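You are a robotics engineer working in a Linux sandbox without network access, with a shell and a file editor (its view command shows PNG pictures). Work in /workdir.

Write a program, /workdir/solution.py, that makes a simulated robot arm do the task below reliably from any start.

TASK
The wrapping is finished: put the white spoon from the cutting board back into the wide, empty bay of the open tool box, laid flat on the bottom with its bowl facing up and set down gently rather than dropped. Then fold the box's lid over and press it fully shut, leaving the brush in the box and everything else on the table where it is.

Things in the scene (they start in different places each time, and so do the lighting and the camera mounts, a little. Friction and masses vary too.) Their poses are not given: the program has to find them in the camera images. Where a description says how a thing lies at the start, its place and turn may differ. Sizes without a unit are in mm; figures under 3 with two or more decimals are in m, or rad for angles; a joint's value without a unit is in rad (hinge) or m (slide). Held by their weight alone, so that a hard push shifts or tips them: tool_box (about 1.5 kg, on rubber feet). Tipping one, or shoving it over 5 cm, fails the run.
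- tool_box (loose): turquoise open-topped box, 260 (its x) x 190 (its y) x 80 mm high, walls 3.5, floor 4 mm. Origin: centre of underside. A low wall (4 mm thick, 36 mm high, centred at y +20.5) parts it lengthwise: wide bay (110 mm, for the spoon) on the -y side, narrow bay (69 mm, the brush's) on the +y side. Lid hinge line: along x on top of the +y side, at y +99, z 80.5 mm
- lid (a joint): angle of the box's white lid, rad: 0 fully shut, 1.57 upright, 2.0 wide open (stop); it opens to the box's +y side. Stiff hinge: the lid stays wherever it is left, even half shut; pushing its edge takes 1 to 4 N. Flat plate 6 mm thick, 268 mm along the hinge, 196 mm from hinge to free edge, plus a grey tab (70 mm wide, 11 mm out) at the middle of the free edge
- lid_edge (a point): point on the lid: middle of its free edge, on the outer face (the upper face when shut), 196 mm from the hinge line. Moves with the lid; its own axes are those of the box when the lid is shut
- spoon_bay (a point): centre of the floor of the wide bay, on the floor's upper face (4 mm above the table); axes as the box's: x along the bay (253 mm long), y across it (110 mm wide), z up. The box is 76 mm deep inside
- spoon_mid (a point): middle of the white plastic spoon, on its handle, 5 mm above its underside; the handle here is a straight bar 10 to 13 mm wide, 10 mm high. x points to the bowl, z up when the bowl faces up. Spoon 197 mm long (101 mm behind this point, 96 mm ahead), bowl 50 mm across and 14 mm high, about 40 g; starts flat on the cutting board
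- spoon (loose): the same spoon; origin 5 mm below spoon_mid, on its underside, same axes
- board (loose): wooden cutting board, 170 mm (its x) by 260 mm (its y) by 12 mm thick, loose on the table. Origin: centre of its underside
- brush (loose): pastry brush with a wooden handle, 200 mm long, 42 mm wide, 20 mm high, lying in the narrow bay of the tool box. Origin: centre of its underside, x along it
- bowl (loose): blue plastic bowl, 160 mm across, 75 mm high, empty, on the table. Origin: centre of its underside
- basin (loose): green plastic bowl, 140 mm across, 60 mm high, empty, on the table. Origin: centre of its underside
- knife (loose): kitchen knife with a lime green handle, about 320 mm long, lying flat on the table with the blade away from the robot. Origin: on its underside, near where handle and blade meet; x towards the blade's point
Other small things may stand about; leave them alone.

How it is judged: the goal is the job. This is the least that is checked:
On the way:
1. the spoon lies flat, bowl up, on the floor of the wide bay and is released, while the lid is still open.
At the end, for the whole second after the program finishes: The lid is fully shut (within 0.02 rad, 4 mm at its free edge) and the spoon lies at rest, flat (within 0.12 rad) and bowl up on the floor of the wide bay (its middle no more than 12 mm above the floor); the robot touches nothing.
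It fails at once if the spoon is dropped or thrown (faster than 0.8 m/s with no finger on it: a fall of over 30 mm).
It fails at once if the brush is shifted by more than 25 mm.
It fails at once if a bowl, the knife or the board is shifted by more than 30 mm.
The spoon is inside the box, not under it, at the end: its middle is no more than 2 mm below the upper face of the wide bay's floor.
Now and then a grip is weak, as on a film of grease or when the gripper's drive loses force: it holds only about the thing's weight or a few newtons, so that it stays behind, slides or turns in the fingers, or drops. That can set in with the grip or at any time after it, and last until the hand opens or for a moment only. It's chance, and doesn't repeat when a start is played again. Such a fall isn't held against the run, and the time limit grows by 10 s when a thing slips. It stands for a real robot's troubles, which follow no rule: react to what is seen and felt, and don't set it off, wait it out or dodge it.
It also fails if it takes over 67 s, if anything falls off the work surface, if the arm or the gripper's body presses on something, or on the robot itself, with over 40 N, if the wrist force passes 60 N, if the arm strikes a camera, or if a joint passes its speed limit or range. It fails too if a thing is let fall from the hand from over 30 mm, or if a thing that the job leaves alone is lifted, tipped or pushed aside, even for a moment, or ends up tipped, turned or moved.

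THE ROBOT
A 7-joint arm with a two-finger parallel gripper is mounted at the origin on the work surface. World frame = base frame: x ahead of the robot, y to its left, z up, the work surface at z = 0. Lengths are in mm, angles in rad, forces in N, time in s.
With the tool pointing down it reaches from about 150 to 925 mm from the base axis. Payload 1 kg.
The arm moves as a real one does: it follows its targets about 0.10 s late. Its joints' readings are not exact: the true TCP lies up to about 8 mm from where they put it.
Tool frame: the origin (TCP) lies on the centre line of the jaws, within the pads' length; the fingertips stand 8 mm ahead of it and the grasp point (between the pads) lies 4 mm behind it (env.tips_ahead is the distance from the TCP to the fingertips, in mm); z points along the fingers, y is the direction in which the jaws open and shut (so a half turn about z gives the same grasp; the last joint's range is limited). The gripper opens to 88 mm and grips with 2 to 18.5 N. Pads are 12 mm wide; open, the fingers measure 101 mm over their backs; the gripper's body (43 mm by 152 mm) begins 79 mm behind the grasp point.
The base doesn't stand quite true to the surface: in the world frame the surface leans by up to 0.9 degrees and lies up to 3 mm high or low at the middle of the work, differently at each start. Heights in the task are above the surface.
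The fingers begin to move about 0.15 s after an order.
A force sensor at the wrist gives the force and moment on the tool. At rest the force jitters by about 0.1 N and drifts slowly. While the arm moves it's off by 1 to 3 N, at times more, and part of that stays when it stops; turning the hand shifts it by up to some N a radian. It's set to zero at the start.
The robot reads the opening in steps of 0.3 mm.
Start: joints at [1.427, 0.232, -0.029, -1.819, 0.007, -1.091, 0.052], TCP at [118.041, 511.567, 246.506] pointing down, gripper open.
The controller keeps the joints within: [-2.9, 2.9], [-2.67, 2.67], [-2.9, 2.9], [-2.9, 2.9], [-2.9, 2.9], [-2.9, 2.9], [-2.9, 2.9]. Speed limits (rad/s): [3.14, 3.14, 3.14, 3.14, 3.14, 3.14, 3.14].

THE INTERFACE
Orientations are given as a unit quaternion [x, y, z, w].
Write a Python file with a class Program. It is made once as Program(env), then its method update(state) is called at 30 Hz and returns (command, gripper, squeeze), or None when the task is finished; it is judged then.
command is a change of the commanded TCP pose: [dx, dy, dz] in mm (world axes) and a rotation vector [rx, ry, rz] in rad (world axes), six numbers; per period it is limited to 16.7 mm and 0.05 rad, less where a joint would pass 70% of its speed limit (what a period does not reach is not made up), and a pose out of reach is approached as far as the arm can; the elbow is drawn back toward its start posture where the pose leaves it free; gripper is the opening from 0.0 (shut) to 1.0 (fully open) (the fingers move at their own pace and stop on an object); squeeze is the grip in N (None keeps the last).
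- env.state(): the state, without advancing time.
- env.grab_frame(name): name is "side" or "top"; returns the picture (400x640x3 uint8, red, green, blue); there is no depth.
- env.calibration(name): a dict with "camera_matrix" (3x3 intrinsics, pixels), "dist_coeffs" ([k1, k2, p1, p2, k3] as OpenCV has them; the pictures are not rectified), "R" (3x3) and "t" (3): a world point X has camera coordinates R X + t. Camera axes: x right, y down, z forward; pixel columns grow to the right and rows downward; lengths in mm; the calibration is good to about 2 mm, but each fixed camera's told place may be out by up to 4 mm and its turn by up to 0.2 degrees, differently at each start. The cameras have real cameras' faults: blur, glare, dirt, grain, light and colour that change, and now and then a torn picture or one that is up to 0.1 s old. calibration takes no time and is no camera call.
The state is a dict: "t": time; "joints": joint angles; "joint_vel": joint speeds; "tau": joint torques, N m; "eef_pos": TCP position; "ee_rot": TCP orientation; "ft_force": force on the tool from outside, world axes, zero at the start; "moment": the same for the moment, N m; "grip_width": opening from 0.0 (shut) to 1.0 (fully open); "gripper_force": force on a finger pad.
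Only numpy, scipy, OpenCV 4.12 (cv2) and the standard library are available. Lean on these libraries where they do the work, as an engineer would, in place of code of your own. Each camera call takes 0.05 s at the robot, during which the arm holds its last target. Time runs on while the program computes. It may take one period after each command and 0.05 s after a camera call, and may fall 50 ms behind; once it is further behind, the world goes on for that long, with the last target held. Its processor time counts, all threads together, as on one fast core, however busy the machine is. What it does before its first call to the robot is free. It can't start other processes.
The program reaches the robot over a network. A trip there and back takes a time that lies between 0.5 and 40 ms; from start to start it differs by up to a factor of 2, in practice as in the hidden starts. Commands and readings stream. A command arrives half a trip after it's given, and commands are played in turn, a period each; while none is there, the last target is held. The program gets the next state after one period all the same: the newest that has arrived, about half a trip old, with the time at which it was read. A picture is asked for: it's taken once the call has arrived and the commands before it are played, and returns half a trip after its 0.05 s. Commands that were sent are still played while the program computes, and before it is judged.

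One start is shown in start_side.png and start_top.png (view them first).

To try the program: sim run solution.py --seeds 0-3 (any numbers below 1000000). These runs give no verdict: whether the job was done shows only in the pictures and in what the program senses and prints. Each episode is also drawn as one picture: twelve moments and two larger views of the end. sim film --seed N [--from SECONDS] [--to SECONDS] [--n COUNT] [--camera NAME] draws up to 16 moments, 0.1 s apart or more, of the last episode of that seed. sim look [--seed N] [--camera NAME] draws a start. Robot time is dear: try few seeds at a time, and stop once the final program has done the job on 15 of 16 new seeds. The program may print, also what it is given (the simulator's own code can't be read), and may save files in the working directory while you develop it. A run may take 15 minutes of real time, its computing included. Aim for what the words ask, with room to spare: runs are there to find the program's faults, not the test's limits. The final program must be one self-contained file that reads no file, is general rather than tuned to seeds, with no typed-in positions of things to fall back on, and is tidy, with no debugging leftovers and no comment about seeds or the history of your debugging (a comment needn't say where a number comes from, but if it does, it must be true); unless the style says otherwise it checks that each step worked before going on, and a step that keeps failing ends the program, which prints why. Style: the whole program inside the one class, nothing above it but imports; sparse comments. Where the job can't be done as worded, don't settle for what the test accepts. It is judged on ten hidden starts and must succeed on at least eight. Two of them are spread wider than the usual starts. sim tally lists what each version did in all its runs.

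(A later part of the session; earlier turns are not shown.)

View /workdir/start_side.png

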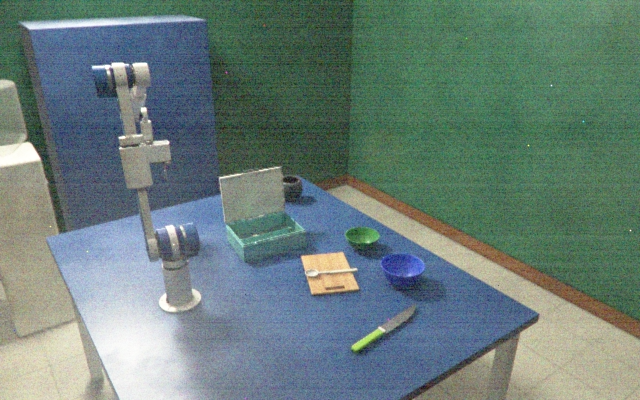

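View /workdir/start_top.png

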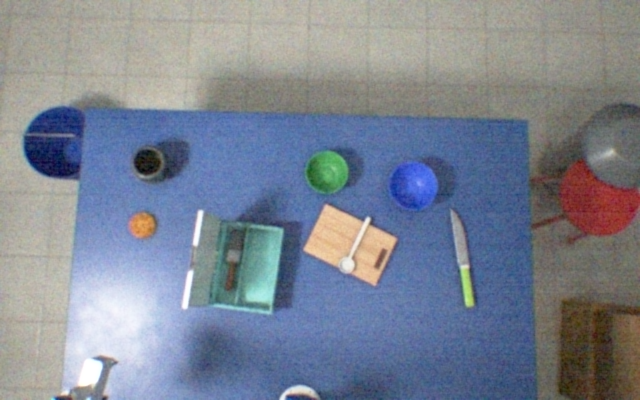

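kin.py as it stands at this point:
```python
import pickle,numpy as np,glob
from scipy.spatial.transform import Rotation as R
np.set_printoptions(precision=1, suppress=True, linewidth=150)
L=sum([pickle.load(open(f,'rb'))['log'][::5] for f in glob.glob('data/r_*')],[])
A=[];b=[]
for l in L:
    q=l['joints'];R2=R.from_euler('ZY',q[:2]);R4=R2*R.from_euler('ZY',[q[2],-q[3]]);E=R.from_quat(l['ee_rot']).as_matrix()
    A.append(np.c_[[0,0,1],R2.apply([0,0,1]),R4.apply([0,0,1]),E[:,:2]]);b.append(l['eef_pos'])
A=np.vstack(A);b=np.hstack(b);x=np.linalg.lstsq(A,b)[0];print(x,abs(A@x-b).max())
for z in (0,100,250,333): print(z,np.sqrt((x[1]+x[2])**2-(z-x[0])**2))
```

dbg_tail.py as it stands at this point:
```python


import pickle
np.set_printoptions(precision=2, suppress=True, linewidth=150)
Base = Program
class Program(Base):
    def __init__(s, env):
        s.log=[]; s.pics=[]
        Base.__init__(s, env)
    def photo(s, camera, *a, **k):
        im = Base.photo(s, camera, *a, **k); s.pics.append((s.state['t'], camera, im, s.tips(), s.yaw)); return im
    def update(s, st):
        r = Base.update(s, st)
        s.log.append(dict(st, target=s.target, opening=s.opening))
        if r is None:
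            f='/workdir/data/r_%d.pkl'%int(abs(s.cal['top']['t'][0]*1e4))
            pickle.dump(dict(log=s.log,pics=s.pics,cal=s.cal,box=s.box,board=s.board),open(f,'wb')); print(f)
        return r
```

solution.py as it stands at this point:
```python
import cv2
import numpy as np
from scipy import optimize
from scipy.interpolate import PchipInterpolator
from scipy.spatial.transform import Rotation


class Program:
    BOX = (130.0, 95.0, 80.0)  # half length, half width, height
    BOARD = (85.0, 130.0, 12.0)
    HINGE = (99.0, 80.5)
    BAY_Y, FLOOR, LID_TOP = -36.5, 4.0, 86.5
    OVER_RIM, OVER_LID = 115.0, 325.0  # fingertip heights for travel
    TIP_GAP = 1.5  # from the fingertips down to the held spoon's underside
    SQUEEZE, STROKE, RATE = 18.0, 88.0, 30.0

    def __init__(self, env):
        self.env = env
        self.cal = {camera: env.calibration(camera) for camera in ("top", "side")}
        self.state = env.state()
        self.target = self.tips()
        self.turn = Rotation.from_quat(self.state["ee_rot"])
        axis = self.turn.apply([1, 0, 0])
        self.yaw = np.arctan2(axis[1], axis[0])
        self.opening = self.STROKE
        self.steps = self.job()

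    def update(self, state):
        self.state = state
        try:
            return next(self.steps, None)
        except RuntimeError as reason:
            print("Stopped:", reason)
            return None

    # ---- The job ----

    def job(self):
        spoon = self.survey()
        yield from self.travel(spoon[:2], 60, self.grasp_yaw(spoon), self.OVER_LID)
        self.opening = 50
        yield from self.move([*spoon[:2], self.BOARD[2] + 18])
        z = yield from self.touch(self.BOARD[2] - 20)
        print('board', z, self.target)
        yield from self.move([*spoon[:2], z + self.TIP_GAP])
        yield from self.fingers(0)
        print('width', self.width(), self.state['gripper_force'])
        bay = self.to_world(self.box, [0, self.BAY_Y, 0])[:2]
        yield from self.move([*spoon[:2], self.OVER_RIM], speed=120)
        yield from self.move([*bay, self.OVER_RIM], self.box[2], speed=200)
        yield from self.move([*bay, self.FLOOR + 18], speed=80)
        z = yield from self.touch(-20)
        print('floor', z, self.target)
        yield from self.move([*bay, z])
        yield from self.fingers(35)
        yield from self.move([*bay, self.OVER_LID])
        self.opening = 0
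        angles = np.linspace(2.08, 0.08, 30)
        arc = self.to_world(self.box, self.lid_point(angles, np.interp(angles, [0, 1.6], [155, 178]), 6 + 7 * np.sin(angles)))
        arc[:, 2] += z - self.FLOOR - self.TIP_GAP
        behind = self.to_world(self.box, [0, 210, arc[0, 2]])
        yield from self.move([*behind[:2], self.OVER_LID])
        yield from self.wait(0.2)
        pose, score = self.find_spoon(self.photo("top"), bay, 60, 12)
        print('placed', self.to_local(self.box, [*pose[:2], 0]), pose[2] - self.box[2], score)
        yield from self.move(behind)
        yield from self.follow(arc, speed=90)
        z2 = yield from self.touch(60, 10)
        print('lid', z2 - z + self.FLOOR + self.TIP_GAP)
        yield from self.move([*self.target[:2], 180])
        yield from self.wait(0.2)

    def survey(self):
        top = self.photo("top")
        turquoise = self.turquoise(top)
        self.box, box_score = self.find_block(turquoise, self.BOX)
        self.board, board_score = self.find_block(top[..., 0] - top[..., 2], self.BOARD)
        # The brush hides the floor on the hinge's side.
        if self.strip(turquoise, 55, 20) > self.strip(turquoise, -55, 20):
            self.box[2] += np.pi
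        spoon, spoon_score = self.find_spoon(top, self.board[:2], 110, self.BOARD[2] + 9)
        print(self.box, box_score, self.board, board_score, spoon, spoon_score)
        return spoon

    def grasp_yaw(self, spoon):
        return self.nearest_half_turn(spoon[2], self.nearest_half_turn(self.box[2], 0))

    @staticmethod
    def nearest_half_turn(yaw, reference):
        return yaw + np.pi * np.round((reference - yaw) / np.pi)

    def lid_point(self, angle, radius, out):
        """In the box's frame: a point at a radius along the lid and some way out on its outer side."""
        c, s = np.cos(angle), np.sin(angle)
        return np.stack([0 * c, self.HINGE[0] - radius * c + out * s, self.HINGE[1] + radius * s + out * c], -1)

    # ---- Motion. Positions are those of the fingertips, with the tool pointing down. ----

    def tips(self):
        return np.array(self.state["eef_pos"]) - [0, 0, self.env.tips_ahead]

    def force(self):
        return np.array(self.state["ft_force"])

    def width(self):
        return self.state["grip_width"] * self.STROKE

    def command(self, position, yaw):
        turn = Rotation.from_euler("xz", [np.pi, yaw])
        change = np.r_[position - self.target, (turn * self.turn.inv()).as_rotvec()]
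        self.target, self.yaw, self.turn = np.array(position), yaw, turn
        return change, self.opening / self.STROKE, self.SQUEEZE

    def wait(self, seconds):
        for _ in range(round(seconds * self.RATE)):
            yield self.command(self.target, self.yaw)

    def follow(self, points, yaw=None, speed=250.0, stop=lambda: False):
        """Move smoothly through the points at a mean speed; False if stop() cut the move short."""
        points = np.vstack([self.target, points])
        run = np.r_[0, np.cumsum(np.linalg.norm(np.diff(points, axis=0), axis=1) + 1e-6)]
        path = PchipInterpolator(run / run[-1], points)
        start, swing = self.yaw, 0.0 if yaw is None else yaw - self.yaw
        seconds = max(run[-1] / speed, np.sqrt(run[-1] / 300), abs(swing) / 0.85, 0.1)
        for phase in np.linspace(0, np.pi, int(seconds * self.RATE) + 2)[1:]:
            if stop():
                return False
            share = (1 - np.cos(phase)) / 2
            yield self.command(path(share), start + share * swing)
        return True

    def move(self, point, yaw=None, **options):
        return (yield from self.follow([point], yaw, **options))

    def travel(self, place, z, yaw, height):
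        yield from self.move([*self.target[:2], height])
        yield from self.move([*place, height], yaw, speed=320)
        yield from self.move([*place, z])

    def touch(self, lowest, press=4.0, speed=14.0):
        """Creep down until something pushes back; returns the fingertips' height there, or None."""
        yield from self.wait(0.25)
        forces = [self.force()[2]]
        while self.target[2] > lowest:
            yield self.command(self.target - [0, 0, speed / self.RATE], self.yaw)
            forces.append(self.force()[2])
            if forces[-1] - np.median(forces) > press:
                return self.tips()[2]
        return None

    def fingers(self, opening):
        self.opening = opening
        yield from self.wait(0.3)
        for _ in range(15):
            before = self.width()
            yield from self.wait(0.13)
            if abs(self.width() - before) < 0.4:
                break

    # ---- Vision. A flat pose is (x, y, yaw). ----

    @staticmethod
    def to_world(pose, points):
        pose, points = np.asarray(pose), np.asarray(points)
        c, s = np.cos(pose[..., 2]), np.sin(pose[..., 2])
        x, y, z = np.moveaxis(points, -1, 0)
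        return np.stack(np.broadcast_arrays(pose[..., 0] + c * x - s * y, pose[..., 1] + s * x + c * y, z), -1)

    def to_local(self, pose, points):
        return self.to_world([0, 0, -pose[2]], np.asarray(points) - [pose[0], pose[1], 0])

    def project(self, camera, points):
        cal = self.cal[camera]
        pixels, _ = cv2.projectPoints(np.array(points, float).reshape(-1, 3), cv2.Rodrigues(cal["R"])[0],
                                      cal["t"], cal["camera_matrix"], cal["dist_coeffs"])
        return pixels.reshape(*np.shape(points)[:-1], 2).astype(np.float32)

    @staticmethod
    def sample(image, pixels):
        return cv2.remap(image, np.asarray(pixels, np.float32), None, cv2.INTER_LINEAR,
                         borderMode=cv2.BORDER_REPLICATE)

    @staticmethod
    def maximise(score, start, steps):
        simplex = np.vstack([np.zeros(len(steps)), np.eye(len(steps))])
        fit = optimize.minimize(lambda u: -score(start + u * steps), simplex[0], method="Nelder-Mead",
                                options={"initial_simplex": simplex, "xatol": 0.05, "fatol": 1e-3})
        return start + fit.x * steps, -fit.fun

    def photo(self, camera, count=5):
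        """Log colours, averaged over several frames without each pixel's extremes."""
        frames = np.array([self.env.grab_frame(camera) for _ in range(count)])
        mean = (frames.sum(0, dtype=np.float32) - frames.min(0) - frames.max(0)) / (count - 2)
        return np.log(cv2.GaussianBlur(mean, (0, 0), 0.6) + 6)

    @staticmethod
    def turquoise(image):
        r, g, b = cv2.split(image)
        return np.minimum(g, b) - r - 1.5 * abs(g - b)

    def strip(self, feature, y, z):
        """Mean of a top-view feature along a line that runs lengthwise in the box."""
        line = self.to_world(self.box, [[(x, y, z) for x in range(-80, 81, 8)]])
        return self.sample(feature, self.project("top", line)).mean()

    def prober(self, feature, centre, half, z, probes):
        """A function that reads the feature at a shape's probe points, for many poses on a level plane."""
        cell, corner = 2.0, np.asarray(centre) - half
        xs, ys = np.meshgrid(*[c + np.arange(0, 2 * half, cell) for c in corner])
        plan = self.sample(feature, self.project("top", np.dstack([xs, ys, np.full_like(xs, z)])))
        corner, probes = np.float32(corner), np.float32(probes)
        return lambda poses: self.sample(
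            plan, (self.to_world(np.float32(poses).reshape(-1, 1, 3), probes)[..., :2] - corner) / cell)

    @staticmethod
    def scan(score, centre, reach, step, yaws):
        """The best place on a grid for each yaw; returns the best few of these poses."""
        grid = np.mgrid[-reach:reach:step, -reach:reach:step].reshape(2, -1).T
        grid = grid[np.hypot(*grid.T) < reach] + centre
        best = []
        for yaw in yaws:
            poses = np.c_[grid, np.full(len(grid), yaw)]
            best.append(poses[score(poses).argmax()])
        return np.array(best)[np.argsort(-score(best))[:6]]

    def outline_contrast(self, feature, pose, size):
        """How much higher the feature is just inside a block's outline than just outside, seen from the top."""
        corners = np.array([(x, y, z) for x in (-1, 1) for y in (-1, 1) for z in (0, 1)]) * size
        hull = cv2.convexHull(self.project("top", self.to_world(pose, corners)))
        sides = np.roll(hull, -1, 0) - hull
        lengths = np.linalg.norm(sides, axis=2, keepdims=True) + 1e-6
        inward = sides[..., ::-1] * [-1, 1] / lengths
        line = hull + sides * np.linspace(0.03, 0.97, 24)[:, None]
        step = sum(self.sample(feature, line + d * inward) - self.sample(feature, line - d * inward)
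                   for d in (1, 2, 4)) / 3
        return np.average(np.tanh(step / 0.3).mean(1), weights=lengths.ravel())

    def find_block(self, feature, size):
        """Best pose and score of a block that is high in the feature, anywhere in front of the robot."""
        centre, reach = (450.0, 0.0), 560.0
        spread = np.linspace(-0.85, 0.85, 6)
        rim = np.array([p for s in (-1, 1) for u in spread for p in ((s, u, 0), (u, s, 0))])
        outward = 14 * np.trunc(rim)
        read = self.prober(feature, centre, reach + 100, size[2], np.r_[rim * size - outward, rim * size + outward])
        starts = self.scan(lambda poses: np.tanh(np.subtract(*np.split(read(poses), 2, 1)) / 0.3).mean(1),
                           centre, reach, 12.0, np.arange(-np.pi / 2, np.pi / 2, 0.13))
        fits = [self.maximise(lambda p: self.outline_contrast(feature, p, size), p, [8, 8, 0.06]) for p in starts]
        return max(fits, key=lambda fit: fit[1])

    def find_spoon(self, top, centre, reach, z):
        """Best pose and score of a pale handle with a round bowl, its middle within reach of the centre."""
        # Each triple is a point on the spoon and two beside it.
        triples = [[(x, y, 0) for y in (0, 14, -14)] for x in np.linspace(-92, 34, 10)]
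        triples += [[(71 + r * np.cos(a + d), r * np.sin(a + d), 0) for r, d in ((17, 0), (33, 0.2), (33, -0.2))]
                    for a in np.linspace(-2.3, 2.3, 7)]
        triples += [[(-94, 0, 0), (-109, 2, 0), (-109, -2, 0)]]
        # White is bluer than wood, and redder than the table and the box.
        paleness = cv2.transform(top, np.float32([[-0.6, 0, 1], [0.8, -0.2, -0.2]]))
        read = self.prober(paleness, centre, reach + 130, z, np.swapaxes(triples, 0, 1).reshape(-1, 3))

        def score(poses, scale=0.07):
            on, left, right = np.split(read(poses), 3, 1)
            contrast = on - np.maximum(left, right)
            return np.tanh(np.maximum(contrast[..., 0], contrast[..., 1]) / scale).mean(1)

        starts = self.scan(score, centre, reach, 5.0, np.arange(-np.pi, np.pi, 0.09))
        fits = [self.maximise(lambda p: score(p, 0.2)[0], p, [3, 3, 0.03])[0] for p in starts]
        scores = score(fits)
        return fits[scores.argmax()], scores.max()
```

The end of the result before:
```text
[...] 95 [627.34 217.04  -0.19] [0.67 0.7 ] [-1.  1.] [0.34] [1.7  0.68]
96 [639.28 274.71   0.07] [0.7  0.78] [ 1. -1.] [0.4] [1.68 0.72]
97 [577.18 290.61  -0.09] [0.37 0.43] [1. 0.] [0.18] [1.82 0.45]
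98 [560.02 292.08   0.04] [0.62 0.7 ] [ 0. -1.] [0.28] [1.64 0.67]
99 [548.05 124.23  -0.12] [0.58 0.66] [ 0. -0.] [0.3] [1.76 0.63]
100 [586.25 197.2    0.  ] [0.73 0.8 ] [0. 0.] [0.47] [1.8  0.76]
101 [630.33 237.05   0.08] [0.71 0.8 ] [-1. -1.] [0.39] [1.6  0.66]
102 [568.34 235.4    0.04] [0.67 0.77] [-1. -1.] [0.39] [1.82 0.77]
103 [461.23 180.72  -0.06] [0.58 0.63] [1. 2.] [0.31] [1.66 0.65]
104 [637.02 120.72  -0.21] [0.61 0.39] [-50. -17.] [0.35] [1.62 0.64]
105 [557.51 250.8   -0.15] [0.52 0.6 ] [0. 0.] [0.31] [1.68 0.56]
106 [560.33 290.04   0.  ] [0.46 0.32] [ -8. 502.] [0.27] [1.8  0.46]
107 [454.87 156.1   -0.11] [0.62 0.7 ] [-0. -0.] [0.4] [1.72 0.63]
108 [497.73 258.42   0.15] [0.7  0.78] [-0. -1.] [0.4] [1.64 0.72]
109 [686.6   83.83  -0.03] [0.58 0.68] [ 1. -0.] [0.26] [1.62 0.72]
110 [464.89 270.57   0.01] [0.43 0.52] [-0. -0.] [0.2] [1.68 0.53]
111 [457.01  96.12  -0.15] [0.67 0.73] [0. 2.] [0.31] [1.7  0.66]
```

```bash
cd /workdir; cat > kin.py <<'E'
import pickle,numpy as np,glob
from scipy.spatial.transform import Rotation as R
np.set_printoptions(precision=3, suppress=True, linewidth=150)
L=sum([pickle.load(open(f,'rb'))['log'][::5] for f in glob.glob('data/r_*')],[])
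for sg in (1,-1):
  A=[];b=[]
  for l in L:
    q=l['joints'];R2=R.from_euler('ZY',q[:2]);R3=R2*R.from_euler('Z',sg*q[2]);R4=R3*R.from_euler('Y',-q[3]);E=R.from_quat(l['ee_rot']).as_matrix()
    A.append(np.c_[[0,0,1],R3.as_matrix(),R4.as_matrix()[:,[0,2]],E[:,:2]]);b.append(l['eef_pos'])
  A=np.vstack(A);b=np.hstack(b);x=np.linalg.lstsq(A,b)[0];print(x,abs(A@x-b).max())
for f in glob.glob('data/r_*'):
  L=pickle.load(open(f,'rb'))['log']
  for l in L:
    if 12.3<l['t']<13.2: print(round(l['t'],2),l['eef_pos'][2].round(2)-8,l['target'][2].round(2),l['ft_force'],l['moment'],round(l['gripper_force'],1),round(l['grip_width']*88,1))
  break
E
python kin.py
```

```text
[-43.469   8.532 -60.231 492.05  -18.572 441.914 -13.079 -26.142] 31.56503673540999
[-253.51  -391.775   22.165  639.757  -21.787  530.018  267.889   -5.652] 309.9336064108993
12.33 13.149999999999999 10.8 [-5.681 -0.658 -0.145] [-0.007  0.032 -0.017] 18.0 12.5
12.37 12.690000000000001 10.33 [-5.994 -0.449 -0.32 ] [-0.006  0.035 -0.015] 18.0 12.5
12.4 12.219999999999999 9.87 [-5.808 -0.607  0.15 ] [-0.002  0.031 -0.022] 18.0 12.5
12.43 11.809999999999999 10.15 [-6.625 -0.85   5.015] [-0.009  0.186 -0.015] 18.0 12.5
12.47 11.73 10.84 [-8.931 -0.571 11.187] [-0.01   0.617 -0.014] 18.0 12.5
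12.5 11.739999999999998 11.53 [-8.918 -0.507  9.626] [-0.01   0.602 -0.009] 18.0 12.5
12.53 11.760000000000002 11.81 [-8.302 -0.628  7.732] [-0.019  0.47  -0.011] 18.0 12.5
12.57 11.780000000000001 11.81 [-7.847 -0.665  6.094] [-0.025  0.415 -0.021] 18.0 12.5
12.6 11.809999999999999 11.81 [-7.198 -0.512  4.177] [-0.005  0.268 -0.014] 18.0 12.5
12.63 11.850000000000001 11.81 [-6.714 -0.424  2.322] [-0.017  0.178 -0.013] 18.0 12.5
12.67 11.89 11.81 [-6.238 -0.352  0.734] [-0.01   0.092 -0.013] 18.0 12.5
12.7 11.93 11.81 [-6.032 -0.288  0.315] [-0.005  0.049 -0.016] 18.0 12.5
12.73 11.989999999999998 11.81 [-6.074 -0.449  0.446] [-0.001  0.028 -0.007] 0.0 13.5
12.77 12.05 11.81 [-6.131 -0.438  0.442] [-0.006  0.025 -0.018] 0.0 16.6
12.8 12.129999999999999 11.81 [-5.861 -0.261  0.375] [-0.001  0.032 -0.018] 0.0 21.3
12.83 12.190000000000001 11.81 [-6.015 -0.322  0.21 ] [-0.005  0.026 -0.004] 0.0 27.0
12.87 12.239999999999998 11.81 [-5.947 -0.313  0.194] [-0.002  0.028 -0.012] 0.0 31.0
12.9 12.29 11.81 [-5.753 -0.142  0.304] [-0.002  0.029 -0.016] 0.0 32.9
12.93 12.34 11.81 [-5.945 -0.168  0.229] [-0.007  0.026 -0.014] 0.0 34.2
12.97 12.39 11.81 [-5.924 -0.217  0.258] [-0.005  0.026 -0.016] 0.0 34.5
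13.0 12.43 11.81 [-5.902 -0.485  0.276] [-0.005  0.024 -0.014] 0.0 34.8
13.03 12.48 11.81 [-5.912 -0.224  0.323] [-0.002  0.028 -0.014] 0.0 34.8
13.07 12.530000000000001 11.81 [-5.874 -0.384  0.272] [-0.002  0.034 -0.015] 0.0 34.8
13.1 12.57 11.81 [-5.902 -0.349  0.227] [ 0.002  0.027 -0.014] 0.0 35.1
13.13 12.620000000000001 12.35 [-5.954 -0.363  0.486] [ 0.004  0.032 -0.013] 0.0 35.1
13.17 12.670000000000002 13.95 [-5.989 -0.041  0.355] [ 0.     0.026 -0.021] 0.0 35.1
```

```bash
cd /workdir; python - <<'E'
s=open('solution.py').read()
head=s[:s.index('    # ---- The job')]
motion=s[s.index('    # ---- Motion'):s.index('    # ---- Vision')]
vision=s[s.index('    # ---- Vision'):]
head=head.replace("    BAY_Y, FLOOR, LID_TOP = -36.5, 4.0, 86.5\n","    BAY = (126.5, 55.0)  # half length, half width\n    BAY_Y, FLOOR, LID_TOP = -36.5, 4.0, 86.5\n").replace("115.0, 325.0","125.0, 325.0")
head=head.replace("        self.steps =","        self.level, self.level_error = 0.0, 18.0  # the height the arm reads for the table, and its uncertainty\n        self.steps =")
job='''    # ---- The job ----

    def job(self):
        spoon = yield from self.survey()
        for attempt in range(4):
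            trouble = (yield from self.pick(spoon)) or (yield from self.carry()) or (yield from self.set_down())
            spoon = yield from self.step_back_and_look()
            # A spoon that fell close to a wall may be leaning on it.
            if self.room_in_bay(spoon) > (8 if trouble and attempt == 0 else -5):
                break
            print("Spoon not in place:", trouble or "it lies outside the bay")
        else:
            raise RuntimeError("the spoon could not be laid in the bay")
        for _ in range(3):
            trouble = yield from self.shut_lid()
            if not trouble:
                return
            print("Lid not shut:", trouble)
        raise RuntimeError("the lid could not be shut")

    def survey(self):
        """Find the box and the board; returns the spoon's pose."""
        for _ in range(5):
            top = self.photo("top", 7)
            green = top @ np.float32([-1, 2, -1])
            self.box, box_score = self.find_block(green, self.BOX)
            self.board, board_score = self.find_block(top[..., 0] - top[..., 2], self.BOARD)
            spoon, spoon_score = self.find_spoon(top, self.board[:2], 120, self.BOARD[2] + 9)
            if box_score > 0.2 and board_score > 0.3 and spoon_score > 0.45:
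                break
            yield from self.wait(0.7)
        else:
            raise RuntimeError("the box, the board or the spoon cannot be made out")
        # The dark brush hides the green floor on the hinge's side.
        lines = self.to_world(self.box, [[(x, y, 20) for x in range(-80, 81, 8)] for y in (55, -55)])
        left, right = self.sample(green + top[..., 1], self.project("top", lines)).mean(1)
        self.box[2] += np.pi * (left > right)
        self.box_yaw = self.nearest_half_turn(self.box[2], 0)
        self.bay = self.to_world(self.box, [0, self.BAY_Y, 0])[:2]
        self.background = {"top": self.without_spoon(top, spoon), "side": self.photo("side")}
        return spoon

    def pick(self, spoon):
        """Grip the spoon's middle. Like the other steps, returns what went wrong, or None."""
        x, y, _ = self.to_local(self.box, [*spoon[:2], 0])
        if abs(x) < self.BOX[0] + 30 and y > 10:
            raise RuntimeError("the spoon lies too close to the brush or the lid to be gripped")
        yaw = self.nearest_half_turn(spoon[2], self.box_yaw)
        self.bowl_turn = spoon[2] - yaw
        place, self.opening, cramped = self.plan_grip(spoon)
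        under, below = self.resting_height(spoon), self.ground([*spoon[:2], 0])
        propped = under > below + 8
        top = self.level + self.level_error + (self.BOX[2] if cramped else under + 8)
        yield from self.travel([*place, top], yaw)
        z = yield from self.touch(self.level + under + self.level_error, speed=30) if cramped else ()
        if z is None:
            z = yield from self.touch(self.level + under - (4 if propped else self.level_error + 12))
        if z is not None:
            yield from self.move([*place, z + self.TIP_GAP])
            if z > self.level + under + self.level_error:
                return "the fingers met something above the spoon"
        for _ in range(2):
            yield from self.fingers(0)
            if not 7 < self.width() < 18:
                return "the fingers missed the handle"
            if self.state["gripper_force"] > self.SQUEEZE / 2:
                break
            yield from self.fingers(28)
        else:
            return "the grip is weak"
        if z is not None and under == below:
            self.level, self.level_error = z - under, 11.0
        return None

    def plan_grip(self, spoon):
        """Where to grip, how wide to open, and whether a wall of the box is near the fingers."""
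        gaps = []
        for side in (1, -1):
            lane = np.moveaxis(np.mgrid[-16:17:8, 1:56, 0:1], 0, -1) * [1, side, 1]
            walls = self.ground(self.to_world(spoon, lane)) > self.resting_height(spoon) + 20
            gaps.append(np.abs(lane[walls][:, 1]).min(initial=56))
        if min(gaps) == 56:
            return spoon[:2], 60.0, False
        left, right = np.clip((np.array(gaps) - 1) / 2, 9, 28)
        return self.to_world(spoon, [0, (left - right) / 2, 0])[:2], left + right, True

    def carry(self):
        height = self.level + self.OVER_RIM
        if not (yield from self.move([*self.target[:2], height], speed=110, stop=self.empty)):
            return "it stayed behind"
        if not (yield from self.move(self.target, self.box_yaw, stop=self.empty)):
            return "it fell while the hand turned"
        yield from self.wait(0.15)
        height += max(0, 100 * abs(np.sin(self.find_tilt())) - 10)
        for place in (self.target[:2], self.bay):
            if not (yield from self.move([*place, height], speed=200, stop=self.empty)):
                return "it fell on the way"
        return None

    def set_down(self):
        for _ in range(3):
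            yield from self.settle()
            if self.empty():
                return "it fell over the box"
            above, floor = self.target, self.level + self.FLOOR + self.TIP_GAP
            tilt, place = self.find_tilt(), self.bay
            if abs(tilt) < 0.4:
                seen, score = self.find_spoon(self.change("top", 3), above[:2], 40, above[2] - self.level + 7,
                                              [self.yaw + self.bowl_turn])
                if score > 0.45 and np.linalg.norm(seen[:2] - above[:2]) < 40:
                    place = self.bay + above[:2] - seen[:2]
            # A spoon that turned in the fingers is set on its low end and swung down about it.
            along = np.array([np.cos(self.yaw), np.sin(self.yaw)]) * np.sign(tilt)
            last = np.arcsin((self.level_error + 2) / 100)
            path = [[*(place - along * 95 * (1 - np.cos(a))), floor + 100 * np.sin(a)]
                    for a in np.linspace(max(abs(tilt), last), last, 8)]
            yield from self.move([*path[0][:2], above[2]], speed=120, stop=self.empty)
            pushed = self.push_detector(7)
            if (yield from self.follow(path, speed=70, stop=lambda: pushed() or self.empty())):
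                z = yield from self.touch(floor - self.level_error - 8, press=2.5, speed=10)
                if z is None:
                    return "the bay's floor was not felt"
                yield from self.move([*self.target[:2], z])
                if self.empty():
                    return "it fell in the bay"
                self.level, self.level_error = z - self.FLOOR - self.TIP_GAP, 3.5
                return None
            yield from self.recoil()
            yield from self.move([*self.target[:2], above[2]], speed=110)
        return "it kept catching on the way down"

    def step_back_and_look(self):
        """Let go, clear the top camera's view and return the spoon's pose."""
        place = self.tips()[:2]
        yield from self.fingers(max(self.width(), 34))
        yield from self.travel(self.behind_lid(self.OVER_LID), self.box_yaw)
        for reach in (130, 220, 320):
            spoon, score = self.find_spoon(self.change("top", 5), place, reach, 13)
            if score > 0.55:
                return spoon
        raise RuntimeError("the spoon cannot be seen")

    def shut_lid(self):
        """Sweep the shut fingers round the hinge behind the lid, then press on it."""
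        self.opening = 0
        angle = np.linspace(2.08, 0.1, 30)
        # The radius shrinks so that friction on the lid holds the box down.
        radius, out = np.interp(angle, [0, 1.6], [155, 175]), 6 + 7 * np.sin(angle)
        c, s = np.cos(angle), np.sin(angle)
        arc = self.to_world(self.box, np.c_[np.full_like(c, self.push_x()), self.HINGE[0] - radius * c + out * s,
                                            self.HINGE[1] + radius * s + out * c + self.level])
        yield from self.travel(self.behind_lid(arc[0, 2]), self.box_yaw)
        trouble = "it resisted"
        if (yield from self.follow(arc, speed=70, stop=self.push_detector(13))):
            shut = self.level + self.LID_TOP
            z = yield from self.touch(shut - 20, press=8)
            trouble = None if z is not None and z < shut + self.level_error else "it was not felt at the rim's height"
        yield from self.recoil()
        yield from self.move(self.target + [0, 0, 70])
        yield from self.settle()
        return trouble

    # ---- Scene geometry. A flat pose is (x, y, yaw). ----

'''+vision[vision.index('    @staticmethod\n    def to_world'):vision.index('    def project')]+'''    @staticmethod
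    def nearest_half_turn(yaw, reference):
        return yaw + np.pi * np.round((reference - yaw) / np.pi)

    def push_x(self):
        """Where along the hinge to push: the middle, or nearer the robot if that is a long reach."""
        excess = np.linalg.norm(self.to_world(self.box, [0, 230, 0])) - 760
        return -np.clip(1.3 * excess, 0, 95) * np.sign(np.cos(self.box[2]))

    def behind_lid(self, z):
        return self.to_world(self.box, [self.push_x(), 230, z])

    def ground(self, points):
        """Height of the table, the board or the box under world points."""
        local = self.to_local(self.box, points)
        inset = (np.array(self.BOX) - abs(local))[..., :2].min(-1)
        on_board = (abs(self.to_local(self.board, points)) < self.BOARD)[..., :2].all(-1)
        return np.select([inset < 0, inset < 3.5, abs(local[..., 1] - 20.5) < 2],
                         [on_board * self.BOARD[2], self.BOX[2], 36.0], self.FLOOR)

    def resting_height(self, spoon):
        """Height under the middle of a straight bar laid on the ground as the spoon is."""
        run = np.arange(1.0, 90.0, 2.0)
        ahead, behind = (self.ground(self.to_world(spoon, np.outer(run, [side, 0, 0]))) for side in (1, -1))
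        return ((np.outer(ahead, run) + np.outer(run, behind)) / np.add.outer(run, run)).max()

    def room_in_bay(self, spoon):
        """Least distance from the spoon to the bay's walls; negative if it sticks out."""
        ends = self.to_local(self.box, self.to_world(spoon, [[-96, 0, 0], [71, 0, 0]]))[:, :2]
        return (self.BAY - abs(ends - [0, self.BAY_Y]) - [[5], [25]]).min()

'''
a=motion.index('    def travel');b=motion.index('    def touch')
motion=motion[:a]+'''    def settle(self):
        """Come to rest in free space, and take up any motion that the controller left out."""
        yield from self.wait(0.3)
        turn = Rotation.from_quat(self.state["ee_rot"])
        if np.linalg.norm(self.tips() - self.target) > 4 or (turn * self.turn.inv()).magnitude() > 0.02:
            self.target, self.turn = self.tips(), turn

    def travel(self, point, yaw):
        """Go to a point by way of a height that clears the open lid."""
        yield from self.move([*self.target[:2], self.OVER_LID])
        yield from self.move([*point[:2], self.OVER_LID], yaw, speed=320)
        yield from self.settle()
        yield from self.move(point)

    def push_detector(self, limit):
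        rest = self.force()
        return lambda: np.linalg.norm(self.force() - rest) > limit

    def recoil(self):
        """Pull the target back to where the arm is, which ends a push."""
        yield self.command(self.target + np.clip(self.tips() - self.target, -9, 9), self.yaw)

'''+motion[b:]
motion=motion.replace('''    def command(self, position, yaw):
        turn = Rotation.from_euler("xz", [np.pi, yaw])
        change = np.r_[position - self.target, (turn * self.turn.inv()).as_rotvec()]
        self.target, self.yaw, self.turn = np.array(position), yaw, turn
''','''    def empty(self):
        return self.width() < 4

    def command(self, position, yaw):
        spin = (Rotation.from_euler("xz", [np.pi, yaw]) * self.turn.inv()).as_rotvec()
        spin /= max(1, np.linalg.norm(spin) / 0.05)
        change = np.r_[position - self.target, spin]
        self.target, self.yaw, self.turn = np.array(position), yaw, Rotation.from_rotvec(spin) * self.turn
''')
vision='    # ---- Vision ----\n\n'+vision[vision.index('    def project'):]
vision=vision[:vision.index('    @staticmethod\n    def turquoise')]+'''    def change(self, camera, count):
        """How the view differs from the scene at the start, apart from overall light."""
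        difference = self.photo(camera, count) - self.background[camera]
        return difference - np.median(difference[::4, ::4], (0, 1))

    def without_spoon(self, top, spoon):
        outline = [(-114, 20), (35, 20), (50, 39), (110, 39), (110, -39), (50, -39), (35, -20), (-114, -20)]
        pixels = self.project("top", self.to_world(spoon, [(x, y, self.BOARD[2] + 9) for x, y in outline]))
        mask = cv2.fillPoly(np.zeros(top.shape[:2], np.uint8), [np.int32(pixels.round())], 1)
        filled = cv2.inpaint(np.uint8(np.round(top * 45)), mask, 3, cv2.INPAINT_NS)
        return np.where(mask[..., None], np.float32(filled) / 45, top)

'''+vision[vision.index('    def prober'):]
vision=vision.replace("reach, z):\n        \"\"\"Best pose and score of a pale","reach, z, yaws=np.arange(-np.pi, np.pi, 0.09)):\n        \"\"\"Best pose and score of a pale").replace("5.0, np.arange(-np.pi, np.pi, 0.09))","5.0, yaws)")
vision+='''
    def find_tilt(self):
        """The held spoon's slope along the tool's x axis, from the side view; 0 if it cannot be made out."""
        change = self.change("side", 3)
        tilts = np.arange(-1.5, 1.51, 0.05)
        run = np.r_[-95:-20:12j, 20:90:12j]
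        axes = np.c_[np.cos(tilts) * np.cos(self.yaw), np.cos(tilts) * np.sin(self.yaw), np.sin(tilts)]
        middle = self.tips() + [0, 0, 4 - self.level]
        line = self.project("side", middle + axes[:, None] * run[:, None] * np.cos(self.bowl_turn))
        normal = (line[:, -1:] - line[:, :1])[..., ::-1] * [-1, 1]
        aside = normal / np.linalg.norm(normal, axis=2, keepdims=True) * np.where(run > 42, 8, 3.5)[:, None]
        scores = []
        for shift in np.mgrid[-4:5, -4:5].reshape(2, -1).T:
            on, left, right = (self.sample(change, line + shift + side * aside) for side in (0, 1, -1))
            ridge = np.minimum((on * (on - left)).sum(2), (on * (on - right)).sum(2))
            scores.append(np.tanh(ridge / (np.linalg.norm(on, axis=2) + 0.05) / 0.25).mean(1))
        best = np.max(scores, 0)
        return tilts[best.argmax()] if best.max() > 0.3 else 0.0
'''
open('solution.py','w').write(head+job+motion+vision)
E
cat > dbg_tail.py <<'E'


import pickle
np.set_printoptions(precision=2, suppress=True, linewidth=150)
Base = Program
class Program(Base):
    def __init__(s, env):
        s.log=[]; s.pics=[]
        Base.__init__(s, env)
    def photo(s, camera, *a, **k):
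        im = Base.photo(s, camera, *a, **k); s.pics.append(dict(t=s.state['t'], cam=camera, im=im.astype('f2'), state=s.state, yaw=s.yaw, level=s.level, bowl_turn=getattr(s,'bowl_turn',0))); return im
    def find_spoon(s,*a):
        p,sc=Base.find_spoon(s,*a); print('%.1f spoon'%s.state['t'],s.to_local(s.box,[*p[:2],0])[:2],'%.2f sc %.2f room %.0f'%(p[2]-s.box[2],sc,s.room_in_bay(p))); return p,sc
    def find_tilt(s):
        t=Base.find_tilt(s); print('%.1f tilt %.2f w %.1f f %.1f'%(s.state['t'],t,s.width(),s.state['gripper_force'])); return t
    def touch(s,*a,**k):
        z=yield from Base.touch(s,*a,**k); print('%.1f touch'%s.state['t'],z and round(z-s.level,1)); return z
    def update(s, st):
        r = Base.update(s, st)
        s.log.append(dict(st, target=s.target, opening=s.opening))
        if r is None:
            f='/workdir/data/r_%d.pkl'%int(abs(s.cal['top']['t'][0]*1e4))
            pickle.dump(dict(log=s.log,pics=s.pics,cal=s.cal,box=s.box,board=s.board,background=s.background),open(f,'wb')); print(f, s.box)
        return r
E
cat solution.py dbg_tail.py > dbg.py; sim run dbg.py --seeds 6-11
```

```text
seed 6: ran (31.34 s, 1.24 s of it while the program computed)
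  peaks (forces smoothed over 0.04 s; joint_speed as a share of its limit): {'wrist_N': 10.83, 'joint_speed': 0.37}
  printed:
    0.0 spoon [ -47.88 -480.41] -0.74 sc 1.00 room -462
    8.0 touch 20.1
    10.9 tilt 0.00 w 12.5 f 17.9
    13.7 tilt 0.00 w 12.5 f 17.9
    13.7 spoon [ -5.19 -32.83] 0.01 sc 0.71 room 20
    17.4 touch 6.3
    20.7 spoon [  2.24 -37.05] -0.01 sc 1.00 room 28
    29.2 touch 86.5
    /workdir/data/r_600990.pkl [490.48 223.9   -0.05]
seed 7: ran (31.65 s, 1.22 s of it while the program computed)
  peaks (forces smoothed over 0.04 s; joint_speed as a share of its limit): {'wrist_N': 10.53, 'joint_speed': 0.36}
  printed:
    0.0 spoon [ 147.68 -540.13] 2.68 sc 0.96 room -497
    8.7 touch 14.6
    11.2 tilt 0.05 w 12.5 f 18.0
    14.4 tilt 0.05 w 12.5 f 18.0
    14.4 spoon [ -2.53 -37.66] 3.18 sc 0.76 room 26
    17.6 touch 10.7
    21.0 spoon [ -3.49 -35.17] 3.16 sc 1.00 room 27
    29.5 touch 85.6
    /workdir/data/r_365909.pkl [430.2  240.84  -0.11]
seed 8: ran (30.65 s, 1.17 s of it while the program computed)
  peaks (forces smoothed over 0.04 s; joint_speed as a share of its limit): {'wrist_N': 11.01, 'joint_speed': 0.42}
  printed:
    0.0 spoon [-139.22 -440.91] -0.05 sc 0.99 room -378
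    8.2 touch 17.5
    10.3 tilt -0.10 w 12.2 f 18.0
    13.1 tilt -0.05 w 12.2 f 18.0
    13.1 spoon [ -4.39 -37.36] -0.03 sc 0.88 room 21
    16.4 touch 8.9
    19.8 spoon [  2.42 -34.41] 0.01 sc 1.00 room 27
    28.5 touch 82.4
    /workdir/data/r_498312.pkl [492.67 155.93   0.11]
seed 9: ran (31.52 s, 1.13 s of it while the program computed)
  peaks (forces smoothed over 0.04 s; joint_speed as a share of its limit): {'wrist_N': 12.14, 'joint_speed': 0.42}
  printed:
    0.0 spoon [-159.84 -373.89] 0.84 sc 0.76 room -359
    8.0 touch 17.6
    11.0 tilt -0.05 w 12.5 f 18.0
    13.5 tilt 0.00 w 12.5 f 18.0
    13.5 spoon [  8.63 -29.08] 0.00 sc 0.64 room 22
    17.5 touch 3.5
    20.8 spoon [ -8.55 -38.14] 0.01 sc 0.90 room 17
    29.4 touch 86.6
    /workdir/data/r_350115.pkl [598.24 197.17   0.1 ]
seed 10: ran (32.52 s, 1.01 s of it while the program computed)
  peaks (forces smoothed over 0.04 s; joint_speed as a share of its limit): {'wrist_N': 11.97, 'joint_speed': 0.38}
  printed:
    0.0 spoon [ 111.81 -340.63] 1.61 sc 0.96 room -350
    8.9 touch 17.9
    12.7 tilt -0.05 w 12.5 f 18.0
    14.9 tilt -0.05 w 12.5 f 18.0
    14.9 spoon [ -7.67 -32.23] 3.19 sc 0.69 room 23
    18.5 touch 7.5
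    21.9 spoon [  1.07 -34.21] 3.14 sc 1.00 room 24
    30.4 touch 86.5
    /workdir/data/r_120553.pkl [544.51 161.95  -0.14]
seed 11: ran (31.67 s, 0.98 s of it while the program computed)
  peaks (forces smoothed over 0.04 s; joint_speed as a share of its limit): {'wrist_N': 10.76, 'joint_speed': 0.36}
  printed:
    0.0 spoon [ 211.1  -348.35] 0.58 sc 0.79 room -314
    8.4 touch 15.7
    11.1 tilt 0.00 w 12.5 f 18.0
    13.6 tilt 0.05 w 12.5 f 18.0
    13.6 spoon [ -6.38 -33.73] 0.01 sc 0.73 room 19
    17.7 touch 1.5
    21.1 spoon [ -3.63 -37.98] 0.01 sc 0.97 room 22
    29.5 touch 86.4
    /workdir/data/r_159484.pkl [430.42 102.83  -0.2 ]
seed 6 drawn, picture: /workdir/pics/film_20_6.png
seed 7 drawn, picture: /workdir/pics/film_20_7.png
seed 8 drawn, picture: /workdir/pics/film_20_8.png
seed 9 drawn, picture: /workdir/pics/film_20_9.png
seed 10 drawn, picture: /workdir/pics/film_20_10.png
seed 11 drawn, picture: /workdir/pics/film_20_11.png
6 run
```

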